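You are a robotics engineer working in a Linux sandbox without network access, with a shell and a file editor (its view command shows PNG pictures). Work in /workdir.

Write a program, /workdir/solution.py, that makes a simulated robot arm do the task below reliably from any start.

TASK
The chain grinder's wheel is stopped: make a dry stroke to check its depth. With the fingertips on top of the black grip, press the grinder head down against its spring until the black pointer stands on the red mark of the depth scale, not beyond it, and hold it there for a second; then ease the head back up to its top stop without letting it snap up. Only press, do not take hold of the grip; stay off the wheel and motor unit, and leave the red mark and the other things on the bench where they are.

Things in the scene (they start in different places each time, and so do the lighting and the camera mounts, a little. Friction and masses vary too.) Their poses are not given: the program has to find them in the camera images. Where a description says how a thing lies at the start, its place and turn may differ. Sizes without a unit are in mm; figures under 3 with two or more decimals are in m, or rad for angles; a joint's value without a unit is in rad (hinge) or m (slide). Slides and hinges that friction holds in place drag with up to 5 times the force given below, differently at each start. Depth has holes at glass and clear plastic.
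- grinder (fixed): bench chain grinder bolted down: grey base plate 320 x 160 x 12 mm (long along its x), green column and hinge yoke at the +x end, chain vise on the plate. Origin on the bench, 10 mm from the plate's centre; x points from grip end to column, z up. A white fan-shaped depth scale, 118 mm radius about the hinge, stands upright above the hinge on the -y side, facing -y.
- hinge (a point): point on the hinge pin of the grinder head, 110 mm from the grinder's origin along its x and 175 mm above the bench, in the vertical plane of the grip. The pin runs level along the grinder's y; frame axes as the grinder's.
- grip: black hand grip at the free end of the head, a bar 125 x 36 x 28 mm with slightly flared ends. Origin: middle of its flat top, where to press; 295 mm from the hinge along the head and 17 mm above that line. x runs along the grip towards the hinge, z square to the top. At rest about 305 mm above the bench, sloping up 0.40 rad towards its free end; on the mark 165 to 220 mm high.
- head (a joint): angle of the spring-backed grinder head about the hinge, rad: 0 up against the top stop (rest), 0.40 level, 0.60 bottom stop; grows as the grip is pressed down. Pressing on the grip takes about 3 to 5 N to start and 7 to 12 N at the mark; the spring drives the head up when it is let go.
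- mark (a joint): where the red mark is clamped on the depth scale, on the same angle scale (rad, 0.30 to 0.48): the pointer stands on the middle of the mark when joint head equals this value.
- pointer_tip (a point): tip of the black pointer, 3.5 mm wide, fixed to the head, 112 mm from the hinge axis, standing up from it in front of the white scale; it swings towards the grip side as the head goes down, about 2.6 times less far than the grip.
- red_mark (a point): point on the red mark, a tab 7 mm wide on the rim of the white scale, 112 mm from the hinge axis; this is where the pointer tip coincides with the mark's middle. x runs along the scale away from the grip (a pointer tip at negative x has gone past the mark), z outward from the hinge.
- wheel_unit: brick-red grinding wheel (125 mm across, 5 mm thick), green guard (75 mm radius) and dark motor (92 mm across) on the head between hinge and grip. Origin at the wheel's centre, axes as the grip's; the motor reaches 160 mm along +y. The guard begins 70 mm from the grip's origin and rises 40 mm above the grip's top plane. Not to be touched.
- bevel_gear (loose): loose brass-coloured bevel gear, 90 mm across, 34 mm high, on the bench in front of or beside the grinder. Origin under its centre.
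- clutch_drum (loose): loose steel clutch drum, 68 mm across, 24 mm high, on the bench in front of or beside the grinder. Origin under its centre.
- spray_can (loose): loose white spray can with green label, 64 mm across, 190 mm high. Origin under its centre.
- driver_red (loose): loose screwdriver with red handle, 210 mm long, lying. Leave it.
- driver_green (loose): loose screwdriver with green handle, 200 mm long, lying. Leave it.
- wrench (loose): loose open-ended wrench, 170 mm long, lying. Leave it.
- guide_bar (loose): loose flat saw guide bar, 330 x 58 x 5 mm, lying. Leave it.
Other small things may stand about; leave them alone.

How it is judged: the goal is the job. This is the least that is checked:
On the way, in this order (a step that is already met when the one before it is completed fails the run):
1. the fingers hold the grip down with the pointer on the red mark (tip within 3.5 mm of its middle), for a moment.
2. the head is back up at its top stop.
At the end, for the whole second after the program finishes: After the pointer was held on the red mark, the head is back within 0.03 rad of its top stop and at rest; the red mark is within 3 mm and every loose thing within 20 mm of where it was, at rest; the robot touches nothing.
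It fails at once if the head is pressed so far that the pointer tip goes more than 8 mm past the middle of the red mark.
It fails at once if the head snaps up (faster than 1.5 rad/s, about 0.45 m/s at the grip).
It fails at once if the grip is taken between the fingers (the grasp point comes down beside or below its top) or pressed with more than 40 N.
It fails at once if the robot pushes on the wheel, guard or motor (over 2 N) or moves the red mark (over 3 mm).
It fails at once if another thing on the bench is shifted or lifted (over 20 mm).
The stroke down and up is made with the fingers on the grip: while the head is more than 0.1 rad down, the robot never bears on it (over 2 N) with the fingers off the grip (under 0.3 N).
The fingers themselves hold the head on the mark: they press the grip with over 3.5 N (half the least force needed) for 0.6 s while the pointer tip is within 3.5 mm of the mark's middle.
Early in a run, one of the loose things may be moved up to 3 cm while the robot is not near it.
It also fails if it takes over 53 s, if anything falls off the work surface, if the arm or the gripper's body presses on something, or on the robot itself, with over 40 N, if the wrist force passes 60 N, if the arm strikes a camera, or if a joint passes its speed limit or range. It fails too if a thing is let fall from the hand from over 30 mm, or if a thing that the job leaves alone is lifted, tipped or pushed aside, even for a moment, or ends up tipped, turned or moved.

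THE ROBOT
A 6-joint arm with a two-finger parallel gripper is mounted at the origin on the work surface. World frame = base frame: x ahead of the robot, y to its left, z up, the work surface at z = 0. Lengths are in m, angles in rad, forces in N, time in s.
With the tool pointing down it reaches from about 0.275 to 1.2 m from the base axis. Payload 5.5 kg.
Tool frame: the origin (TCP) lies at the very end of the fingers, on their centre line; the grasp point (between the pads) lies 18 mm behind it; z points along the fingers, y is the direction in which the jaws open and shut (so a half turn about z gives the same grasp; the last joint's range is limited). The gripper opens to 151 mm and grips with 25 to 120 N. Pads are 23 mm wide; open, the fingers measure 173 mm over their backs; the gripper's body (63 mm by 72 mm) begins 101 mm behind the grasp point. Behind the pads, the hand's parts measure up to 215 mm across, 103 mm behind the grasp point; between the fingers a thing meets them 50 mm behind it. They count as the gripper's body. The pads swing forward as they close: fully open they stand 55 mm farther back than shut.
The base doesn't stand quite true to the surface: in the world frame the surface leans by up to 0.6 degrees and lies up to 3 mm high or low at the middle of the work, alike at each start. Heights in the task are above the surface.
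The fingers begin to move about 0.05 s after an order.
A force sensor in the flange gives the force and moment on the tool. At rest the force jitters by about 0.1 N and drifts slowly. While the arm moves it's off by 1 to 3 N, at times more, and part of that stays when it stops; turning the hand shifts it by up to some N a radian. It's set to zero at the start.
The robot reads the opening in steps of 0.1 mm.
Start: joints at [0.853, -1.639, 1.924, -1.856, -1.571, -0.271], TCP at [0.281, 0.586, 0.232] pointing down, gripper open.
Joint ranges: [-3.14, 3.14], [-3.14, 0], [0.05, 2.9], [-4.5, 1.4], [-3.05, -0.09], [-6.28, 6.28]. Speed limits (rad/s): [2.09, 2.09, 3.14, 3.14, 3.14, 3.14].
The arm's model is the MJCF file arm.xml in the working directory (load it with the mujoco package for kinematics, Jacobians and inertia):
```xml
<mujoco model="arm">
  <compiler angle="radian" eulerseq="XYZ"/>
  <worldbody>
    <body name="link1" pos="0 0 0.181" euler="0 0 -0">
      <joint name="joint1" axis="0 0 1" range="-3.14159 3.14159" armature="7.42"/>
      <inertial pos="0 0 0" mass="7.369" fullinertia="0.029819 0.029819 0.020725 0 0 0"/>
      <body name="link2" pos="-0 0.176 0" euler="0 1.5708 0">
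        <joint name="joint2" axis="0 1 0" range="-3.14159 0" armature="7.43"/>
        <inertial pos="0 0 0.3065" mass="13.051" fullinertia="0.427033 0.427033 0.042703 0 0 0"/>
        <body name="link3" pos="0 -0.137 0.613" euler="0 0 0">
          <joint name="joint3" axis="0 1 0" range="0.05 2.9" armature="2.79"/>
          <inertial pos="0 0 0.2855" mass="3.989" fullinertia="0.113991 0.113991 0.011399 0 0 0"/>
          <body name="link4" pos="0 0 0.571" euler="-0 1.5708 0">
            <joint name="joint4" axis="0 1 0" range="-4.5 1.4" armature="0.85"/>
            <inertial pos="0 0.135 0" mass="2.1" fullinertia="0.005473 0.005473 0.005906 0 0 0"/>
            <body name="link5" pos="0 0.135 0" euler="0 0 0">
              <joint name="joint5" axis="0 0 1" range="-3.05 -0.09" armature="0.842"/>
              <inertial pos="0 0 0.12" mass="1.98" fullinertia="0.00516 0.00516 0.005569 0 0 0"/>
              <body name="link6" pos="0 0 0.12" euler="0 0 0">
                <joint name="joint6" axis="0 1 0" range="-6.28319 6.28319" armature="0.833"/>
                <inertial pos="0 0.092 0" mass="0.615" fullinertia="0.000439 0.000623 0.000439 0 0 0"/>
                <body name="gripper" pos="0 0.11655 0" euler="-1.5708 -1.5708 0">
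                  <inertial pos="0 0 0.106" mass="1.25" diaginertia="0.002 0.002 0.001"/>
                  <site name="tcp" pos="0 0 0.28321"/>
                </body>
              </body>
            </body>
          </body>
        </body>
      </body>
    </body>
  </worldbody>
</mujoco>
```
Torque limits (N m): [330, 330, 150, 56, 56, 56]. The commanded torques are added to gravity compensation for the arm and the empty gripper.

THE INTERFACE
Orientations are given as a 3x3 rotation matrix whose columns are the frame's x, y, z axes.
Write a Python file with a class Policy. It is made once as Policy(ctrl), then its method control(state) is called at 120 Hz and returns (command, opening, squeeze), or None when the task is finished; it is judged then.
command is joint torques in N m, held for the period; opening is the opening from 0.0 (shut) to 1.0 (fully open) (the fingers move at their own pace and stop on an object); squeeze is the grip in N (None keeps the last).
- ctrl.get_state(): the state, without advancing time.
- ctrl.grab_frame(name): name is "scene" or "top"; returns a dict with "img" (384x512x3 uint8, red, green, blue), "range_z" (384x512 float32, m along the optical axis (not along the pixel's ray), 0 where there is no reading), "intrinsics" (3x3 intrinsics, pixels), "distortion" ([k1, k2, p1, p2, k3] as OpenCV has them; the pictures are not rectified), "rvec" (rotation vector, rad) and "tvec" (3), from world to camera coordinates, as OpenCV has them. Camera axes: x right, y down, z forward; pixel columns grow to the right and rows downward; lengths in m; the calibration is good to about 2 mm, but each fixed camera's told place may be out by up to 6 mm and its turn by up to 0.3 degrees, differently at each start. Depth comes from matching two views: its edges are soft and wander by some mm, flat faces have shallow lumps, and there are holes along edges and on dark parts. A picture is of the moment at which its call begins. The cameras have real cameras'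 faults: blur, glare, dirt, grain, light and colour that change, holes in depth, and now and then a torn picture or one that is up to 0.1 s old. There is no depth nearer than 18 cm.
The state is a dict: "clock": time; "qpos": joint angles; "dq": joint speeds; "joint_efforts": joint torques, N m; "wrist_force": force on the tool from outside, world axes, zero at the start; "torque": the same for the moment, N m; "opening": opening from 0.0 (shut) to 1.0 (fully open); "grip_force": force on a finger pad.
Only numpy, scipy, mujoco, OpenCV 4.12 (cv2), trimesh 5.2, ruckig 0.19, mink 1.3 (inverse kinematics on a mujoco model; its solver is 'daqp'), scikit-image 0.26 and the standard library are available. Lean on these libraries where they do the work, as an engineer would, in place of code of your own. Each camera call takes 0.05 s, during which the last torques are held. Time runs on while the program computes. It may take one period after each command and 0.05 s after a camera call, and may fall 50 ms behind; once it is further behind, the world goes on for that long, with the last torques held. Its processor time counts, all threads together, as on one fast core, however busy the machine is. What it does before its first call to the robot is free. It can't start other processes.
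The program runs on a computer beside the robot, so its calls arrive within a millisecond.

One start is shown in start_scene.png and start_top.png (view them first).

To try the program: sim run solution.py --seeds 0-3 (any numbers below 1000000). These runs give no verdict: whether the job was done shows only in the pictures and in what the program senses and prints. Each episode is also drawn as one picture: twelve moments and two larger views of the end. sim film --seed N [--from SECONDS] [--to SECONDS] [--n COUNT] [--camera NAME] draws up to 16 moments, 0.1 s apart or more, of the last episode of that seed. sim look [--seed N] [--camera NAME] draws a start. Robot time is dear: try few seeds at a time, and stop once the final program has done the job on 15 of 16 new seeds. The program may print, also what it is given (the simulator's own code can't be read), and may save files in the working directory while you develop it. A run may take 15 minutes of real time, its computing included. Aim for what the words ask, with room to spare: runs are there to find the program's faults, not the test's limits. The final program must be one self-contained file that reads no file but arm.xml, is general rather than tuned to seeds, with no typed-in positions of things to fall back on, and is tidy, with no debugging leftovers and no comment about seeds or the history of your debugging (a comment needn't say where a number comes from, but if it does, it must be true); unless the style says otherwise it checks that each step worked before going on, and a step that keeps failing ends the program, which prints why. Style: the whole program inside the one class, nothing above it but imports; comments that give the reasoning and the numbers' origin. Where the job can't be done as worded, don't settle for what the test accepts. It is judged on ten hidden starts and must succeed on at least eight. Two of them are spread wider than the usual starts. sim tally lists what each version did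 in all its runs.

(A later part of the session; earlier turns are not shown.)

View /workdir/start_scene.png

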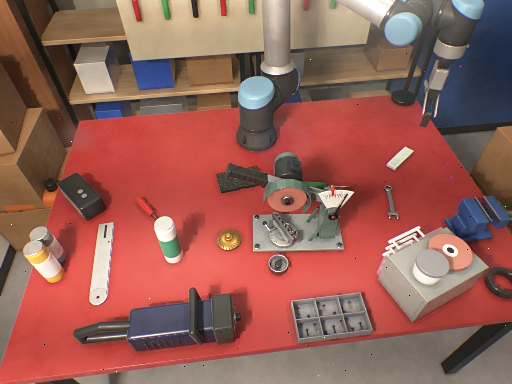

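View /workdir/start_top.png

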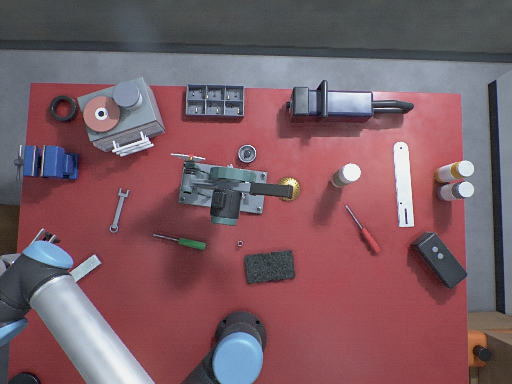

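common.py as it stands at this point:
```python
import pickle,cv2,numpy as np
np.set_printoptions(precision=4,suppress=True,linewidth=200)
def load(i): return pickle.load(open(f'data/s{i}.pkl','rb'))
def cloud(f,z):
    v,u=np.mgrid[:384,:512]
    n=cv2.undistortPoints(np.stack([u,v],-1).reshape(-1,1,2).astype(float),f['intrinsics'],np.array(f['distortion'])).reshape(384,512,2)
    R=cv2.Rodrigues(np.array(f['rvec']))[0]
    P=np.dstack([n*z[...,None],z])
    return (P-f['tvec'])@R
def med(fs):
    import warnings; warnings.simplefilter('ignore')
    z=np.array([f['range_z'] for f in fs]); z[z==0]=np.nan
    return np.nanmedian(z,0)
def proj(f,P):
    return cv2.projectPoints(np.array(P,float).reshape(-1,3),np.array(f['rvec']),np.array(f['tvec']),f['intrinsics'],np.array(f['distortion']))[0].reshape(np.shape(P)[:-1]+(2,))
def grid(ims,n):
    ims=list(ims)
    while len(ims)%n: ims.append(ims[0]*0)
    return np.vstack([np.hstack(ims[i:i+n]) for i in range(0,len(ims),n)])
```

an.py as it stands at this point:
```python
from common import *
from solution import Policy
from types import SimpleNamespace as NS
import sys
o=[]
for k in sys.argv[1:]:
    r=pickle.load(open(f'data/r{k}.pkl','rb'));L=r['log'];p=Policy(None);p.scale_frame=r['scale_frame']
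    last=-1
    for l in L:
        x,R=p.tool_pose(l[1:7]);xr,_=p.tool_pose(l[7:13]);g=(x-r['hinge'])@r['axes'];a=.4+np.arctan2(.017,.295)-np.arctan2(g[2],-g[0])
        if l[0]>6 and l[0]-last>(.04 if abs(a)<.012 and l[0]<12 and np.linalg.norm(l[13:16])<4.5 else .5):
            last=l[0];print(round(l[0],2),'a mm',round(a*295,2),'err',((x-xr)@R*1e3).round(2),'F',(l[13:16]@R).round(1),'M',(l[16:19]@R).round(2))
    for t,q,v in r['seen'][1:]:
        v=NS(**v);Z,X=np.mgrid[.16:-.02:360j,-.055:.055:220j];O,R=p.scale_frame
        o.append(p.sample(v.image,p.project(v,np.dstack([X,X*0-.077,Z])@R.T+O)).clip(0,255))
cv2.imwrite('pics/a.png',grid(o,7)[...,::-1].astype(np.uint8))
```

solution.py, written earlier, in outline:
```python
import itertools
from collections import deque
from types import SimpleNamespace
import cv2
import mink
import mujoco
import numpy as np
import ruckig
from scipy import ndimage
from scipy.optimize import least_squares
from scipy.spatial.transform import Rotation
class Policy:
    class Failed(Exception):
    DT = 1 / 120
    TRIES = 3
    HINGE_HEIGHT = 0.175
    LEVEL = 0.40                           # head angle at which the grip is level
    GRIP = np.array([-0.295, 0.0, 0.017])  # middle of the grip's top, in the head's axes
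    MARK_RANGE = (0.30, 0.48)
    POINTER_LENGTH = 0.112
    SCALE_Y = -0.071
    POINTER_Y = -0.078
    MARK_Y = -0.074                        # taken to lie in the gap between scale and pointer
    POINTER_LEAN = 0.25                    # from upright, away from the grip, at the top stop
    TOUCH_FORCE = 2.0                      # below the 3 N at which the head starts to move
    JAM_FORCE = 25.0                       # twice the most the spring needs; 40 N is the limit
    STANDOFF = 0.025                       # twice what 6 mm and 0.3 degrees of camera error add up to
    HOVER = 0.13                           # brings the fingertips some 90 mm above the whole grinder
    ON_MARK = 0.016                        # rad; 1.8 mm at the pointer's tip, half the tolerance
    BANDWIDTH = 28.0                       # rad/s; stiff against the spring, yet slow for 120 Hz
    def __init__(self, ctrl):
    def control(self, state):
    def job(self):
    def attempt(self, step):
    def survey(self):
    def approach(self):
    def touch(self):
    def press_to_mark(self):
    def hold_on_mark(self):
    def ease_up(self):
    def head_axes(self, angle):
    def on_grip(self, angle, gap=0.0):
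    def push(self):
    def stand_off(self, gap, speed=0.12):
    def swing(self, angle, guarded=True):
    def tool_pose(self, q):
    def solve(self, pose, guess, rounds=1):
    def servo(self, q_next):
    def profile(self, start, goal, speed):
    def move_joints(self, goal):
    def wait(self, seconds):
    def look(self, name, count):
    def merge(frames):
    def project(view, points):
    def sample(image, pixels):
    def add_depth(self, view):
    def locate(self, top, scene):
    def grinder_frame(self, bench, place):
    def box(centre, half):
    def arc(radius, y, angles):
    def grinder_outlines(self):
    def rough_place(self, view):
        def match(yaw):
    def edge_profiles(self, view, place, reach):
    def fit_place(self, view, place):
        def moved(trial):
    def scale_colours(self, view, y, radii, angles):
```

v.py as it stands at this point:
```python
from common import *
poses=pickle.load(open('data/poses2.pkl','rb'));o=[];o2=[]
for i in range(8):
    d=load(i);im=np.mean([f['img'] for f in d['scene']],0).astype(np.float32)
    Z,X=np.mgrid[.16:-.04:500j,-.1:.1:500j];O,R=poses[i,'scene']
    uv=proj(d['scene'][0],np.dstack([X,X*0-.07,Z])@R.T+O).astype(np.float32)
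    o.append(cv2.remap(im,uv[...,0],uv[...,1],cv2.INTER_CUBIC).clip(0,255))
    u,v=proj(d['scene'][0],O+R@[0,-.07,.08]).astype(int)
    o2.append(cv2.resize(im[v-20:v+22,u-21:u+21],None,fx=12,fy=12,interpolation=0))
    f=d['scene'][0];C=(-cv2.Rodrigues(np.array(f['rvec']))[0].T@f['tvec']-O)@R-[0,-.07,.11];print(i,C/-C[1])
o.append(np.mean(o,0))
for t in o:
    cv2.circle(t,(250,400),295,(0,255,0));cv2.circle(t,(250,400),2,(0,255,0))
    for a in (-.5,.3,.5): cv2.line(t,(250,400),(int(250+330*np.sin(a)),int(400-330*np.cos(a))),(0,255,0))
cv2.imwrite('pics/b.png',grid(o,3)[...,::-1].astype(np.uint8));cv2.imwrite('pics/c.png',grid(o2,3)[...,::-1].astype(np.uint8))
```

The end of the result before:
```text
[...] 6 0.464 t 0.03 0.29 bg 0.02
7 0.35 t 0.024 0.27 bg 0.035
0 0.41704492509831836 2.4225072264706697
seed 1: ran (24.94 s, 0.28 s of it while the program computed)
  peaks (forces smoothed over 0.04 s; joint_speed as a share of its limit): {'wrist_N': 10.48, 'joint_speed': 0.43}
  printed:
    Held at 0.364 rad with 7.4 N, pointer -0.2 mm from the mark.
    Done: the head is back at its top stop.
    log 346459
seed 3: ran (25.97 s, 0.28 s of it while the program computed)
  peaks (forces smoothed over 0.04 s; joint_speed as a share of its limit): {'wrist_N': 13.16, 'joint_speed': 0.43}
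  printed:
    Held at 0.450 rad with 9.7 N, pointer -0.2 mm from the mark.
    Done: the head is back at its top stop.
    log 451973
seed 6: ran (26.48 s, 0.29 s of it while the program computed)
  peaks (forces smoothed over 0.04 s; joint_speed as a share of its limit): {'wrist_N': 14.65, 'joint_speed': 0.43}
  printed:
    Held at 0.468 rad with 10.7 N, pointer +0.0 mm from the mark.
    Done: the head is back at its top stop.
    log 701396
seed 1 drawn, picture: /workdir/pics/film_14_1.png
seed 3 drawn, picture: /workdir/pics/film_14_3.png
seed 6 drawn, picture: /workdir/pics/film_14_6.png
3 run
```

```bash
cd /workdir; export OMP_NUM_THREADS=1; cat > an.py <<'E'
from common import *
from solution import Policy
from types import SimpleNamespace as NS
from scipy import ndimage as ni
import sys
o=[];rows=[]
for k in sys.argv[1:]:
    r=pickle.load(open(f'data/r{k}.pkl','rb'));L=r['log'];p=Policy(None);p.scale_frame=r['scale_frame']
    def ang(q):
        g=(p.tool_pose(q)[0]-r['hinge'])@r['axes'];return .4+np.arctan2(.017,.295)-np.arctan2(g[2],-g[0])
    A=np.array([ang(l[1:7]) for l in L]);on=(L[:,0]>r['seen'][2][0]-3)&(A>0)
    top=NS(**r['seen'][0][2]);p.add_depth(top);pl=p.fit_place(top,p.rough_place(top));O,R=p.grinder_frame(top.bench,pl)
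    a=np.arange(.2,.58,.002)
    c=p.sample(top.image,p.project(top,np.array([p.arc(.134,y,p.POINTER_LEAN-a) for y in np.linspace(-.071,-.065,4)])@R.T+O)).mean(0)
    y=ni.gaussian_filter1d((c[:,0]+c[:,1]-2*c[:,2])/c.sum(1),10);tm=a[y.argmax()]
    sc=NS(**r['seen'][1][2]);Os,Rs=p.scale_frame;C=(-sc.turn.T@sc.tvec-Os)@Rs-[0,-.07,.11]
    leads=[];st=[]
    for t,q,v in r['seen'][2:]:
        try: leads.append(p.read_pointer(NS(**v),ang(q))-ang(q))
        except p.Failed: leads.append(np.nan)
        g=p.scale_colours(NS(**v),p.POINTER_Y,np.linspace(.06,.104,16),ang(q)+.002*np.arange(-80,81)).mean(1);st.append((ni.gaussian_filter1d(g/np.median(g),9,order=2)*81)[45:-45].max())
    red,green,_=p.scale_colours(sc,p.MARK_Y,np.linspace(.102,.116,8),a).T;rd=ni.gaussian_filter1d((red-green)/(red+green+1),8)
    held=ang(r['seen'][-1][1]);h=L[on&(abs(A-held)<.004),0]
    print(k,'az %+.2f mark %.3f top %.3f held(kin) %.3f max %.3f for %.1fs upspeed %.2f'%(C[0]/-C[1],r['mark'],tm,held,A[on].max(),np.ptp(h),-(np.diff(A)/np.diff(L[:,0]))[on[1:]].min()),'leads',np.round(leads,3),'ptr %.3f red %.2f'%(min(st),rd.max()-np.median(rd)),'kin-top mm %+.1f'%((held-tm)*112),'lat %+.1f'%(((O-Os)@R)[1]*1e3))
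    for t,q,v in (r['seen'][1],r['seen'][-1])[len(sys.argv)>5:]:
        v=NS(**v);Z,X=np.mgrid[.16:-.02:450j,-.055:.045:250j]
        o.append(p.sample(v.image,p.project(v,np.dstack([X,X*0-.077,Z])@Rs.T+Os)).clip(0,255))
cv2.imwrite('pics/a.png',grid(o,6)[...,::-1].astype(np.uint8))
E
python3 an.py 346459 451973 701396
```

View /workdir/pics/a.png

View /workdir/pics/film_14_6.png

```text
346459 az -0.69 mark 0.364 top 0.366 held(kin) 0.350 max 0.350 for 2.6s upspeed 0.22 leads [0.018 0.014 0.01  0.012] ptr 0.057 red 0.16 kin-top mm -1.8 lat +6.5
451973 az -0.09 mark 0.450 top 0.468 held(kin) 0.452 max 0.452 for 2.6s upspeed 0.22 leads [-0.002  0.004 -0.004 -0.004] ptr 0.091 red 0.51 kin-top mm -1.8 lat +2.4
701396 az -0.03 mark 0.468 top 0.478 held(kin) 0.480 max 0.480 for 2.6s upspeed 0.22 leads [-0.012 -0.02  -0.012 -0.012] ptr 0.112 red 0.15 kin-top mm +0.2 lat +6.2
```

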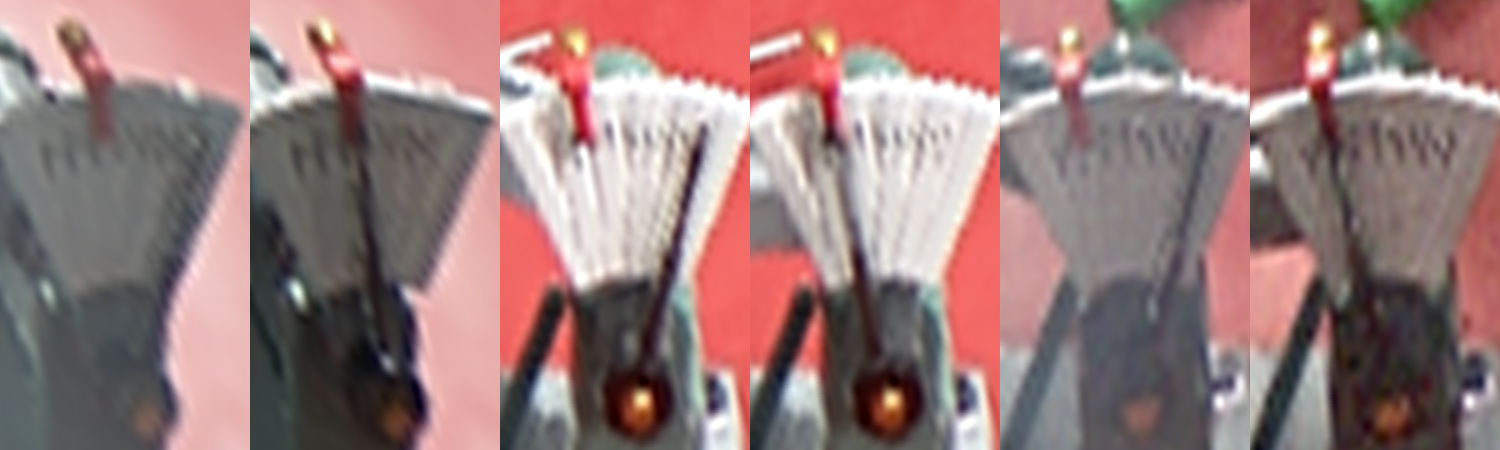

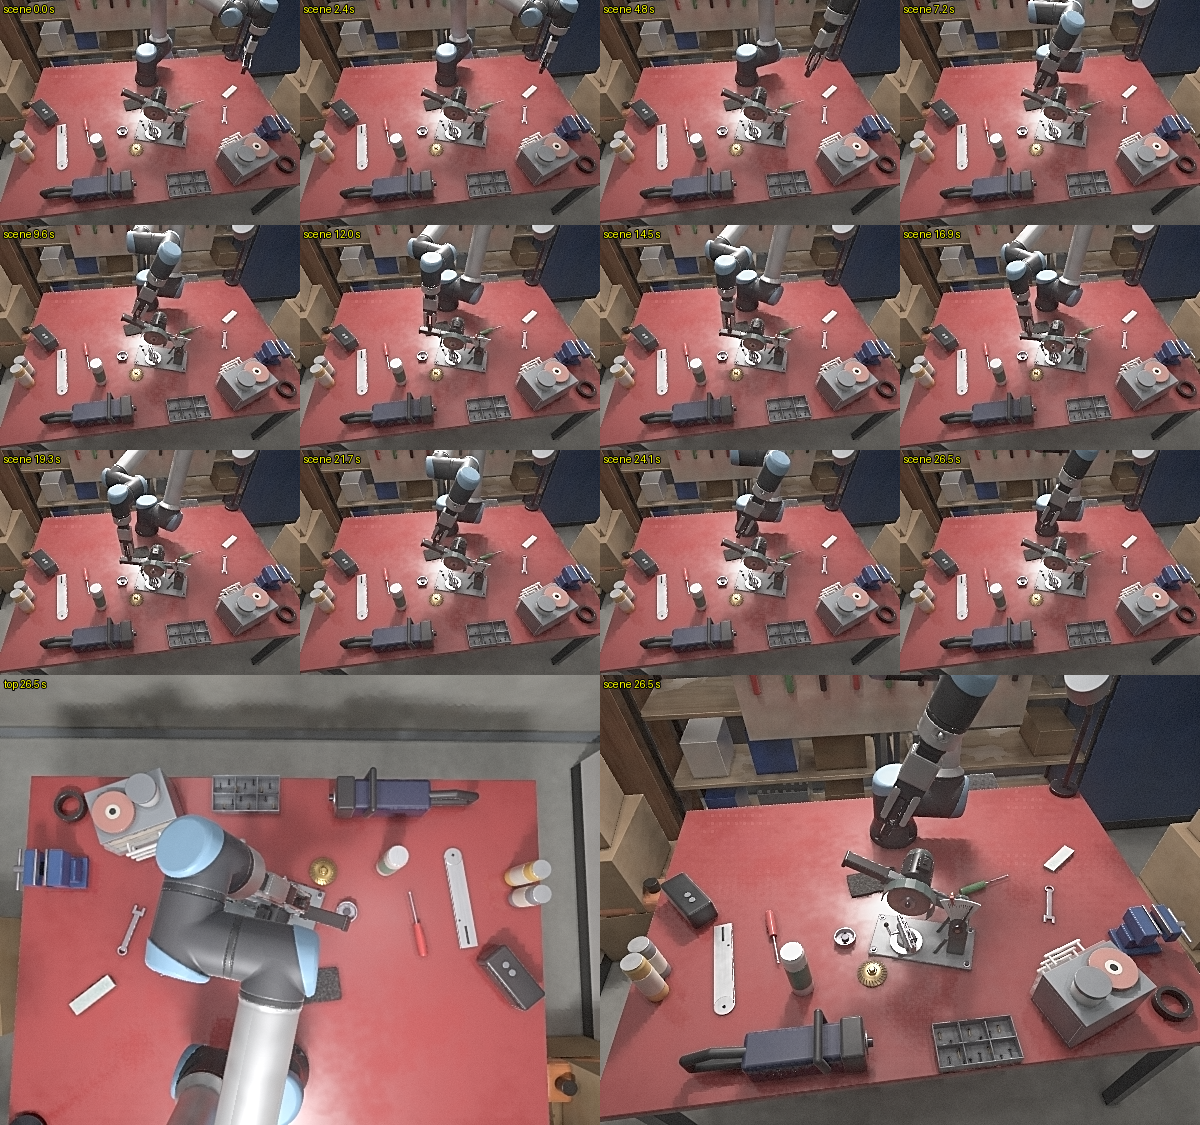

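```bash
cd /workdir; export OMP_NUM_THREADS=1; sim run dbg.py --seeds 100-107 | tee out1.txt; python3 an.py $(awk '$1=="log"{print $2}' out1.txt)
```

View /workdir/pics/a.png

```text
seed 100: ran (26.47 s, 0.31 s of it while the program computed)
  peaks (forces smoothed over 0.04 s; joint_speed as a share of its limit): {'wrist_N': 15.78, 'joint_speed': 0.29}
  printed:
    Held at 0.450 rad with 10.7 N, pointer -1.1 mm from the mark.
    Done: the head is back at its top stop.
    log 636614
seed 101: ran (24.85 s, 0.3 s of it while the program computed)
  peaks (forces smoothed over 0.04 s; joint_speed as a share of its limit): {'wrist_N': 13.06, 'joint_speed': 0.43}
  printed:
    Held at 0.344 rad with 10.6 N, pointer -0.7 mm from the mark.
    Done: the head is back at its top stop.
    log 393406
seed 102: ran (25.71 s, 0.29 s of it while the program computed)
  peaks (forces smoothed over 0.04 s; joint_speed as a share of its limit): {'wrist_N': 16.37, 'joint_speed': 0.43}
  printed:
    Held at 0.404 rad with 12.1 N, pointer -0.4 mm from the mark.
    Done: the head is back at its top stop.
    log 505252
seed 103: ran (25.61 s, 0.29 s of it while the program computed)
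  peaks (forces smoothed over 0.04 s; joint_speed as a share of its limit): {'wrist_N': 14.76, 'joint_speed': 0.43}
  printed:
    Held at 0.450 rad with 8.5 N, pointer -1.3 mm from the mark.
    Done: the head is back at its top stop.
    log 427178
seed 104: ran (25.19 s, 0.3 s of it while the program computed)
  peaks (forces smoothed over 0.04 s; joint_speed as a share of its limit): {'wrist_N': 13.23, 'joint_speed': 0.29}
  printed:
    Held at 0.358 rad with 7.9 N, pointer -0.2 mm from the mark.
    Done: the head is back at its top stop.
    log 640862
seed 105: ran (25.17 s, 0.3 s of it while the program computed)
  peaks (forces smoothed over 0.04 s; joint_speed as a share of its limit): {'wrist_N': 11.96, 'joint_speed': 0.43}
  printed:
    Held at 0.368 rad with 10.0 N, pointer -0.2 mm from the mark.
    Done: the head is back at its top stop.
    log 341736
seed 106: ran (26.32 s, 0.3 s of it while the program computed)
  peaks (forces smoothed over 0.04 s; joint_speed as a share of its limit): {'wrist_N': 13.14, 'joint_speed': 0.43}
  printed:
    Held at 0.462 rad with 11.3 N, pointer -0.4 mm from the mark.
    Done: the head is back at its top stop.
    log 301679
seed 107: ran (25.27 s, 0.27 s of it while the program computed)
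  peaks (forces smoothed over 0.04 s; joint_speed as a share of its limit): {'wrist_N': 12.75, 'joint_speed': 0.43}
  printed:
    Held at 0.374 rad with 7.9 N, pointer -0.9 mm from the mark.
    Done: the head is back at its top stop.
    log 704700
seed 100 drawn, picture: /workdir/pics/film_22_100.png
seed 101 drawn, picture: /workdir/pics/film_22_101.png
seed 102 drawn, picture: /workdir/pics/film_22_102.png
seed 103 drawn, picture: /workdir/pics/film_22_103.png
seed 104 drawn, picture: /workdir/pics/film_22_104.png
seed 105 drawn, picture: /workdir/pics/film_22_105.png
seed 106 drawn, picture: /workdir/pics/film_22_106.png
seed 107 drawn, picture: /workdir/pics/film_22_107.png
8 run
636614 az +0.02 mark 0.450 top 0.490 held(kin) 0.480 max 0.480 for 2.6s upspeed 0.23 leads [-0.03  -0.03  -0.034 -0.04 ] ptr 0.059 red 0.31 kin-top mm -1.1 lat -4.5
393406 az -0.19 mark 0.344 top 0.358 held(kin) 0.348 max 0.348 for 2.6s upspeed 0.22 leads [-0.004 -0.002 -0.006 -0.01 ] ptr 0.164 red 0.44 kin-top mm -1.1 lat -0.3
505252 az -0.07 mark 0.404 top 0.428 held(kin) 0.424 max 0.424 for 2.6s upspeed 0.23 leads [-0.02  -0.018 -0.022 -0.024] ptr 0.167 red 0.46 kin-top mm -0.5 lat -9.5
427178 az -0.60 mark 0.450 top 0.466 held(kin) 0.445 max 0.445 for 2.5s upspeed 0.23 leads [ 0.008  0.006  0.    -0.008] ptr 0.113 red 0.32 kin-top mm -2.3 lat -1.2
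640862 az -0.05 mark 0.358 top 0.380 held(kin) 0.364 max 0.365 for 2.6s upspeed 0.22 leads [-0.006 -0.01  -0.004 -0.008] ptr 0.178 red 0.54 kin-top mm -1.7 lat +10.0
341736 az -0.27 mark 0.368 top 0.384 held(kin) 0.360 max 0.360 for 2.6s upspeed 0.23 leads [0.01  0.008 0.008 0.006] ptr 0.176 red 0.47 kin-top mm -2.7 lat -10.1
301679 az -0.18 mark 0.462 top 0.484 held(kin) 0.482 max 0.482 for 2.6s upspeed 0.22 leads [-0.016 -0.02  -0.022 -0.024] ptr 0.187 red 0.49 kin-top mm -0.2 lat -4.9
704700 az -0.24 mark 0.374 top 0.390 held(kin) 0.388 max 0.388 for 2.6s upspeed 0.22 leads [-0.014 -0.012 -0.022 -0.022] ptr 0.151 red 0.47 kin-top mm -0.2 lat +1.7
```

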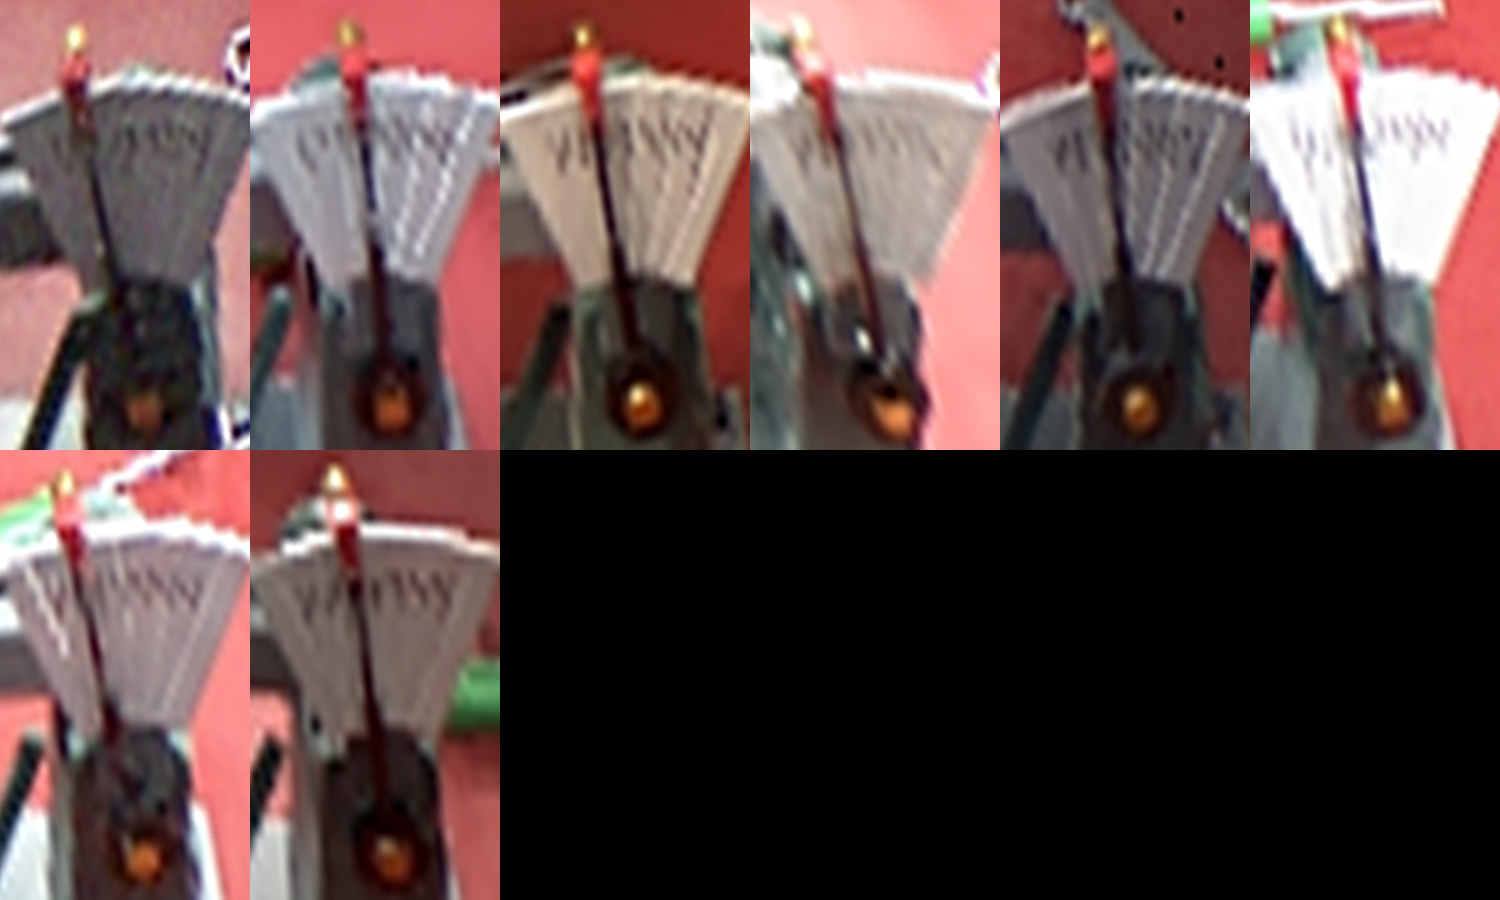

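```bash
cd /workdir; sim run solution.py --seeds 5000-5007 | tee out2.txt; sim tally; python3 - <<'E'
from common import *
import re
fs=re.findall(r'/workdir/pics/\S+png',open('out1.txt').read()+open('out2.txt').read())
o=[]
for f in fs:
    im=cv2.imread(f);c=lambda r,k:im[225*r+25:225*r+185,300*k+70:300*k+240]
    o.append(np.hstack([c(0,0),c(2,0),c(2,3)]))
cv2.imwrite('pics/b.png',cv2.resize(grid(o,3),None,fx=1.2,fy=1.2,interpolation=cv2.INTER_CUBIC))
E
sim film --seed 5003 --from 8 --to 25 --n 9 --camera scene
```

View /workdir/pics/b.png

```text
seed 5000: ran (24.52 s, 0.3 s of it while the program computed)
  peaks (forces smoothed over 0.04 s; joint_speed as a share of its limit): {'wrist_N': 10.21, 'joint_speed': 0.43}
  printed:
    Held at 0.314 rad with 7.2 N, pointer -0.7 mm from the mark.
    Done: the head is back at its top stop.
seed 5001: ran (25.59 s, 0.29 s of it while the program computed)
  peaks (forces smoothed over 0.04 s; joint_speed as a share of its limit): {'wrist_N': 12.24, 'joint_speed': 0.43}
  printed:
    Held at 0.428 rad with 7.8 N, pointer +0.2 mm from the mark.
    Done: the head is back at its top stop.
seed 5002: ran (25.28 s, 0.29 s of it while the program computed)
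  peaks (forces smoothed over 0.04 s; joint_speed as a share of its limit): {'wrist_N': 12.19, 'joint_speed': 0.43}
  printed:
    Held at 0.350 rad with 12.1 N, pointer -0.4 mm from the mark.
    Done: the head is back at its top stop.
seed 5003: ran (25.48 s, 0.29 s of it while the program computed)
  peaks (forces smoothed over 0.04 s; joint_speed as a share of its limit): {'wrist_N': 9.88, 'joint_speed': 0.43}
  printed:
    Held at 0.372 rad with 7.5 N, pointer -1.1 mm from the mark.
    Done: the head is back at its top stop.
seed 5004: ran (25.02 s, 0.28 s of it while the program computed)
  peaks (forces smoothed over 0.04 s; joint_speed as a share of its limit): {'wrist_N': 10.31, 'joint_speed': 0.43}
  printed:
    Held at 0.306 rad with 7.9 N, pointer -0.7 mm from the mark.
    Done: the head is back at its top stop.
seed 5005: ran (26.12 s, 0.28 s of it while the program computed)
  peaks (forces smoothed over 0.04 s; joint_speed as a share of its limit): {'wrist_N': 15.23, 'joint_speed': 0.43}
  printed:
    Held at 0.462 rad with 9.1 N, pointer -0.2 mm from the mark.
    Done: the head is back at its top stop.
seed 5006: ran (25.41 s, 0.31 s of it while the program computed)
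  peaks (forces smoothed over 0.04 s; joint_speed as a share of its limit): {'wrist_N': 12.47, 'joint_speed': 0.43}
  printed:
    Held at 0.376 rad with 9.4 N, pointer -0.7 mm from the mark.
    Done: the head is back at its top stop.
seed 5007: ran (25.02 s, 0.26 s of it while the program computed)
  peaks (forces smoothed over 0.04 s; joint_speed as a share of its limit): {'wrist_N': 13.25, 'joint_speed': 0.43}
  printed:
    Held at 0.332 rad with 7.2 N, pointer -0.7 mm from the mark.
    Done: the head is back at its top stop.
seed 5000 drawn, picture: /workdir/pics/film_30_5000.png
seed 5001 drawn, picture: /workdir/pics/film_30_5001.png
seed 5002 drawn, picture: /workdir/pics/film_30_5002.png
seed 5003 drawn, picture: /workdir/pics/film_30_5003.png
seed 5004 drawn, picture: /workdir/pics/film_30_5004.png
seed 5005 drawn, picture: /workdir/pics/film_30_5005.png
seed 5006 drawn, picture: /workdir/pics/film_30_5006.png
seed 5007 drawn, picture: /workdir/pics/film_30_5007.png
8 run
version 1, grab.py: 8 runs, on seeds 0-7; peak wrist force 0 N, highest fall 0 mm, largest shift of a thing to be left alone 0 mm
version 2, dbg.py: 3 runs, on seeds 1-3; peak wrist force 61 N, highest fall 0 mm, largest shift of a thing to be left alone 0 mm
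version 3, dbg.py: 11 runs, on seeds 1,3,6,100-107; peak wrist force 16 N, highest fall 0 mm, largest shift of a thing to be left alone 0 mm
version 4, solution.py as it stands: 8 runs, on seeds 5000-5007; peak wrist force 15 N, highest fall 0 mm, largest shift of a thing to be left alone 0 mm
picture: /workdir/pics/part_0_5003.png
```

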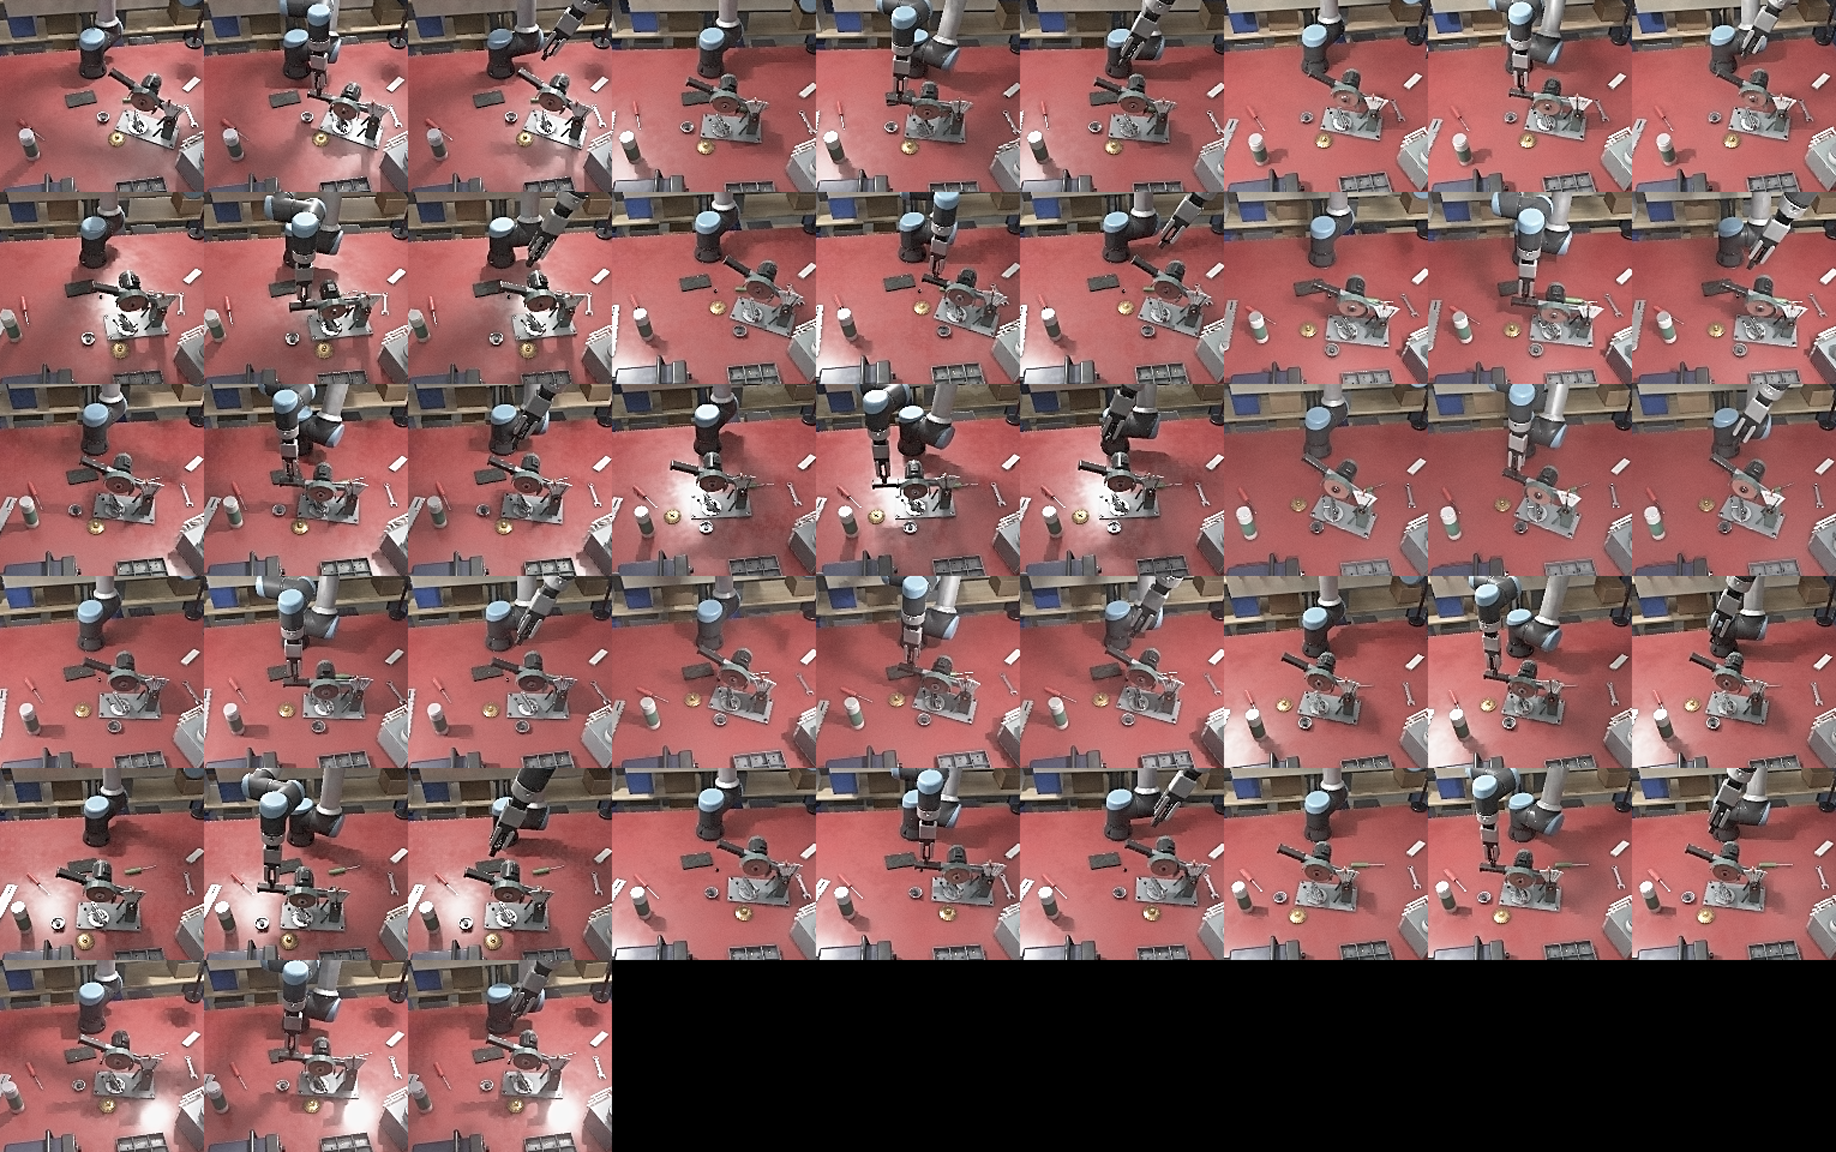

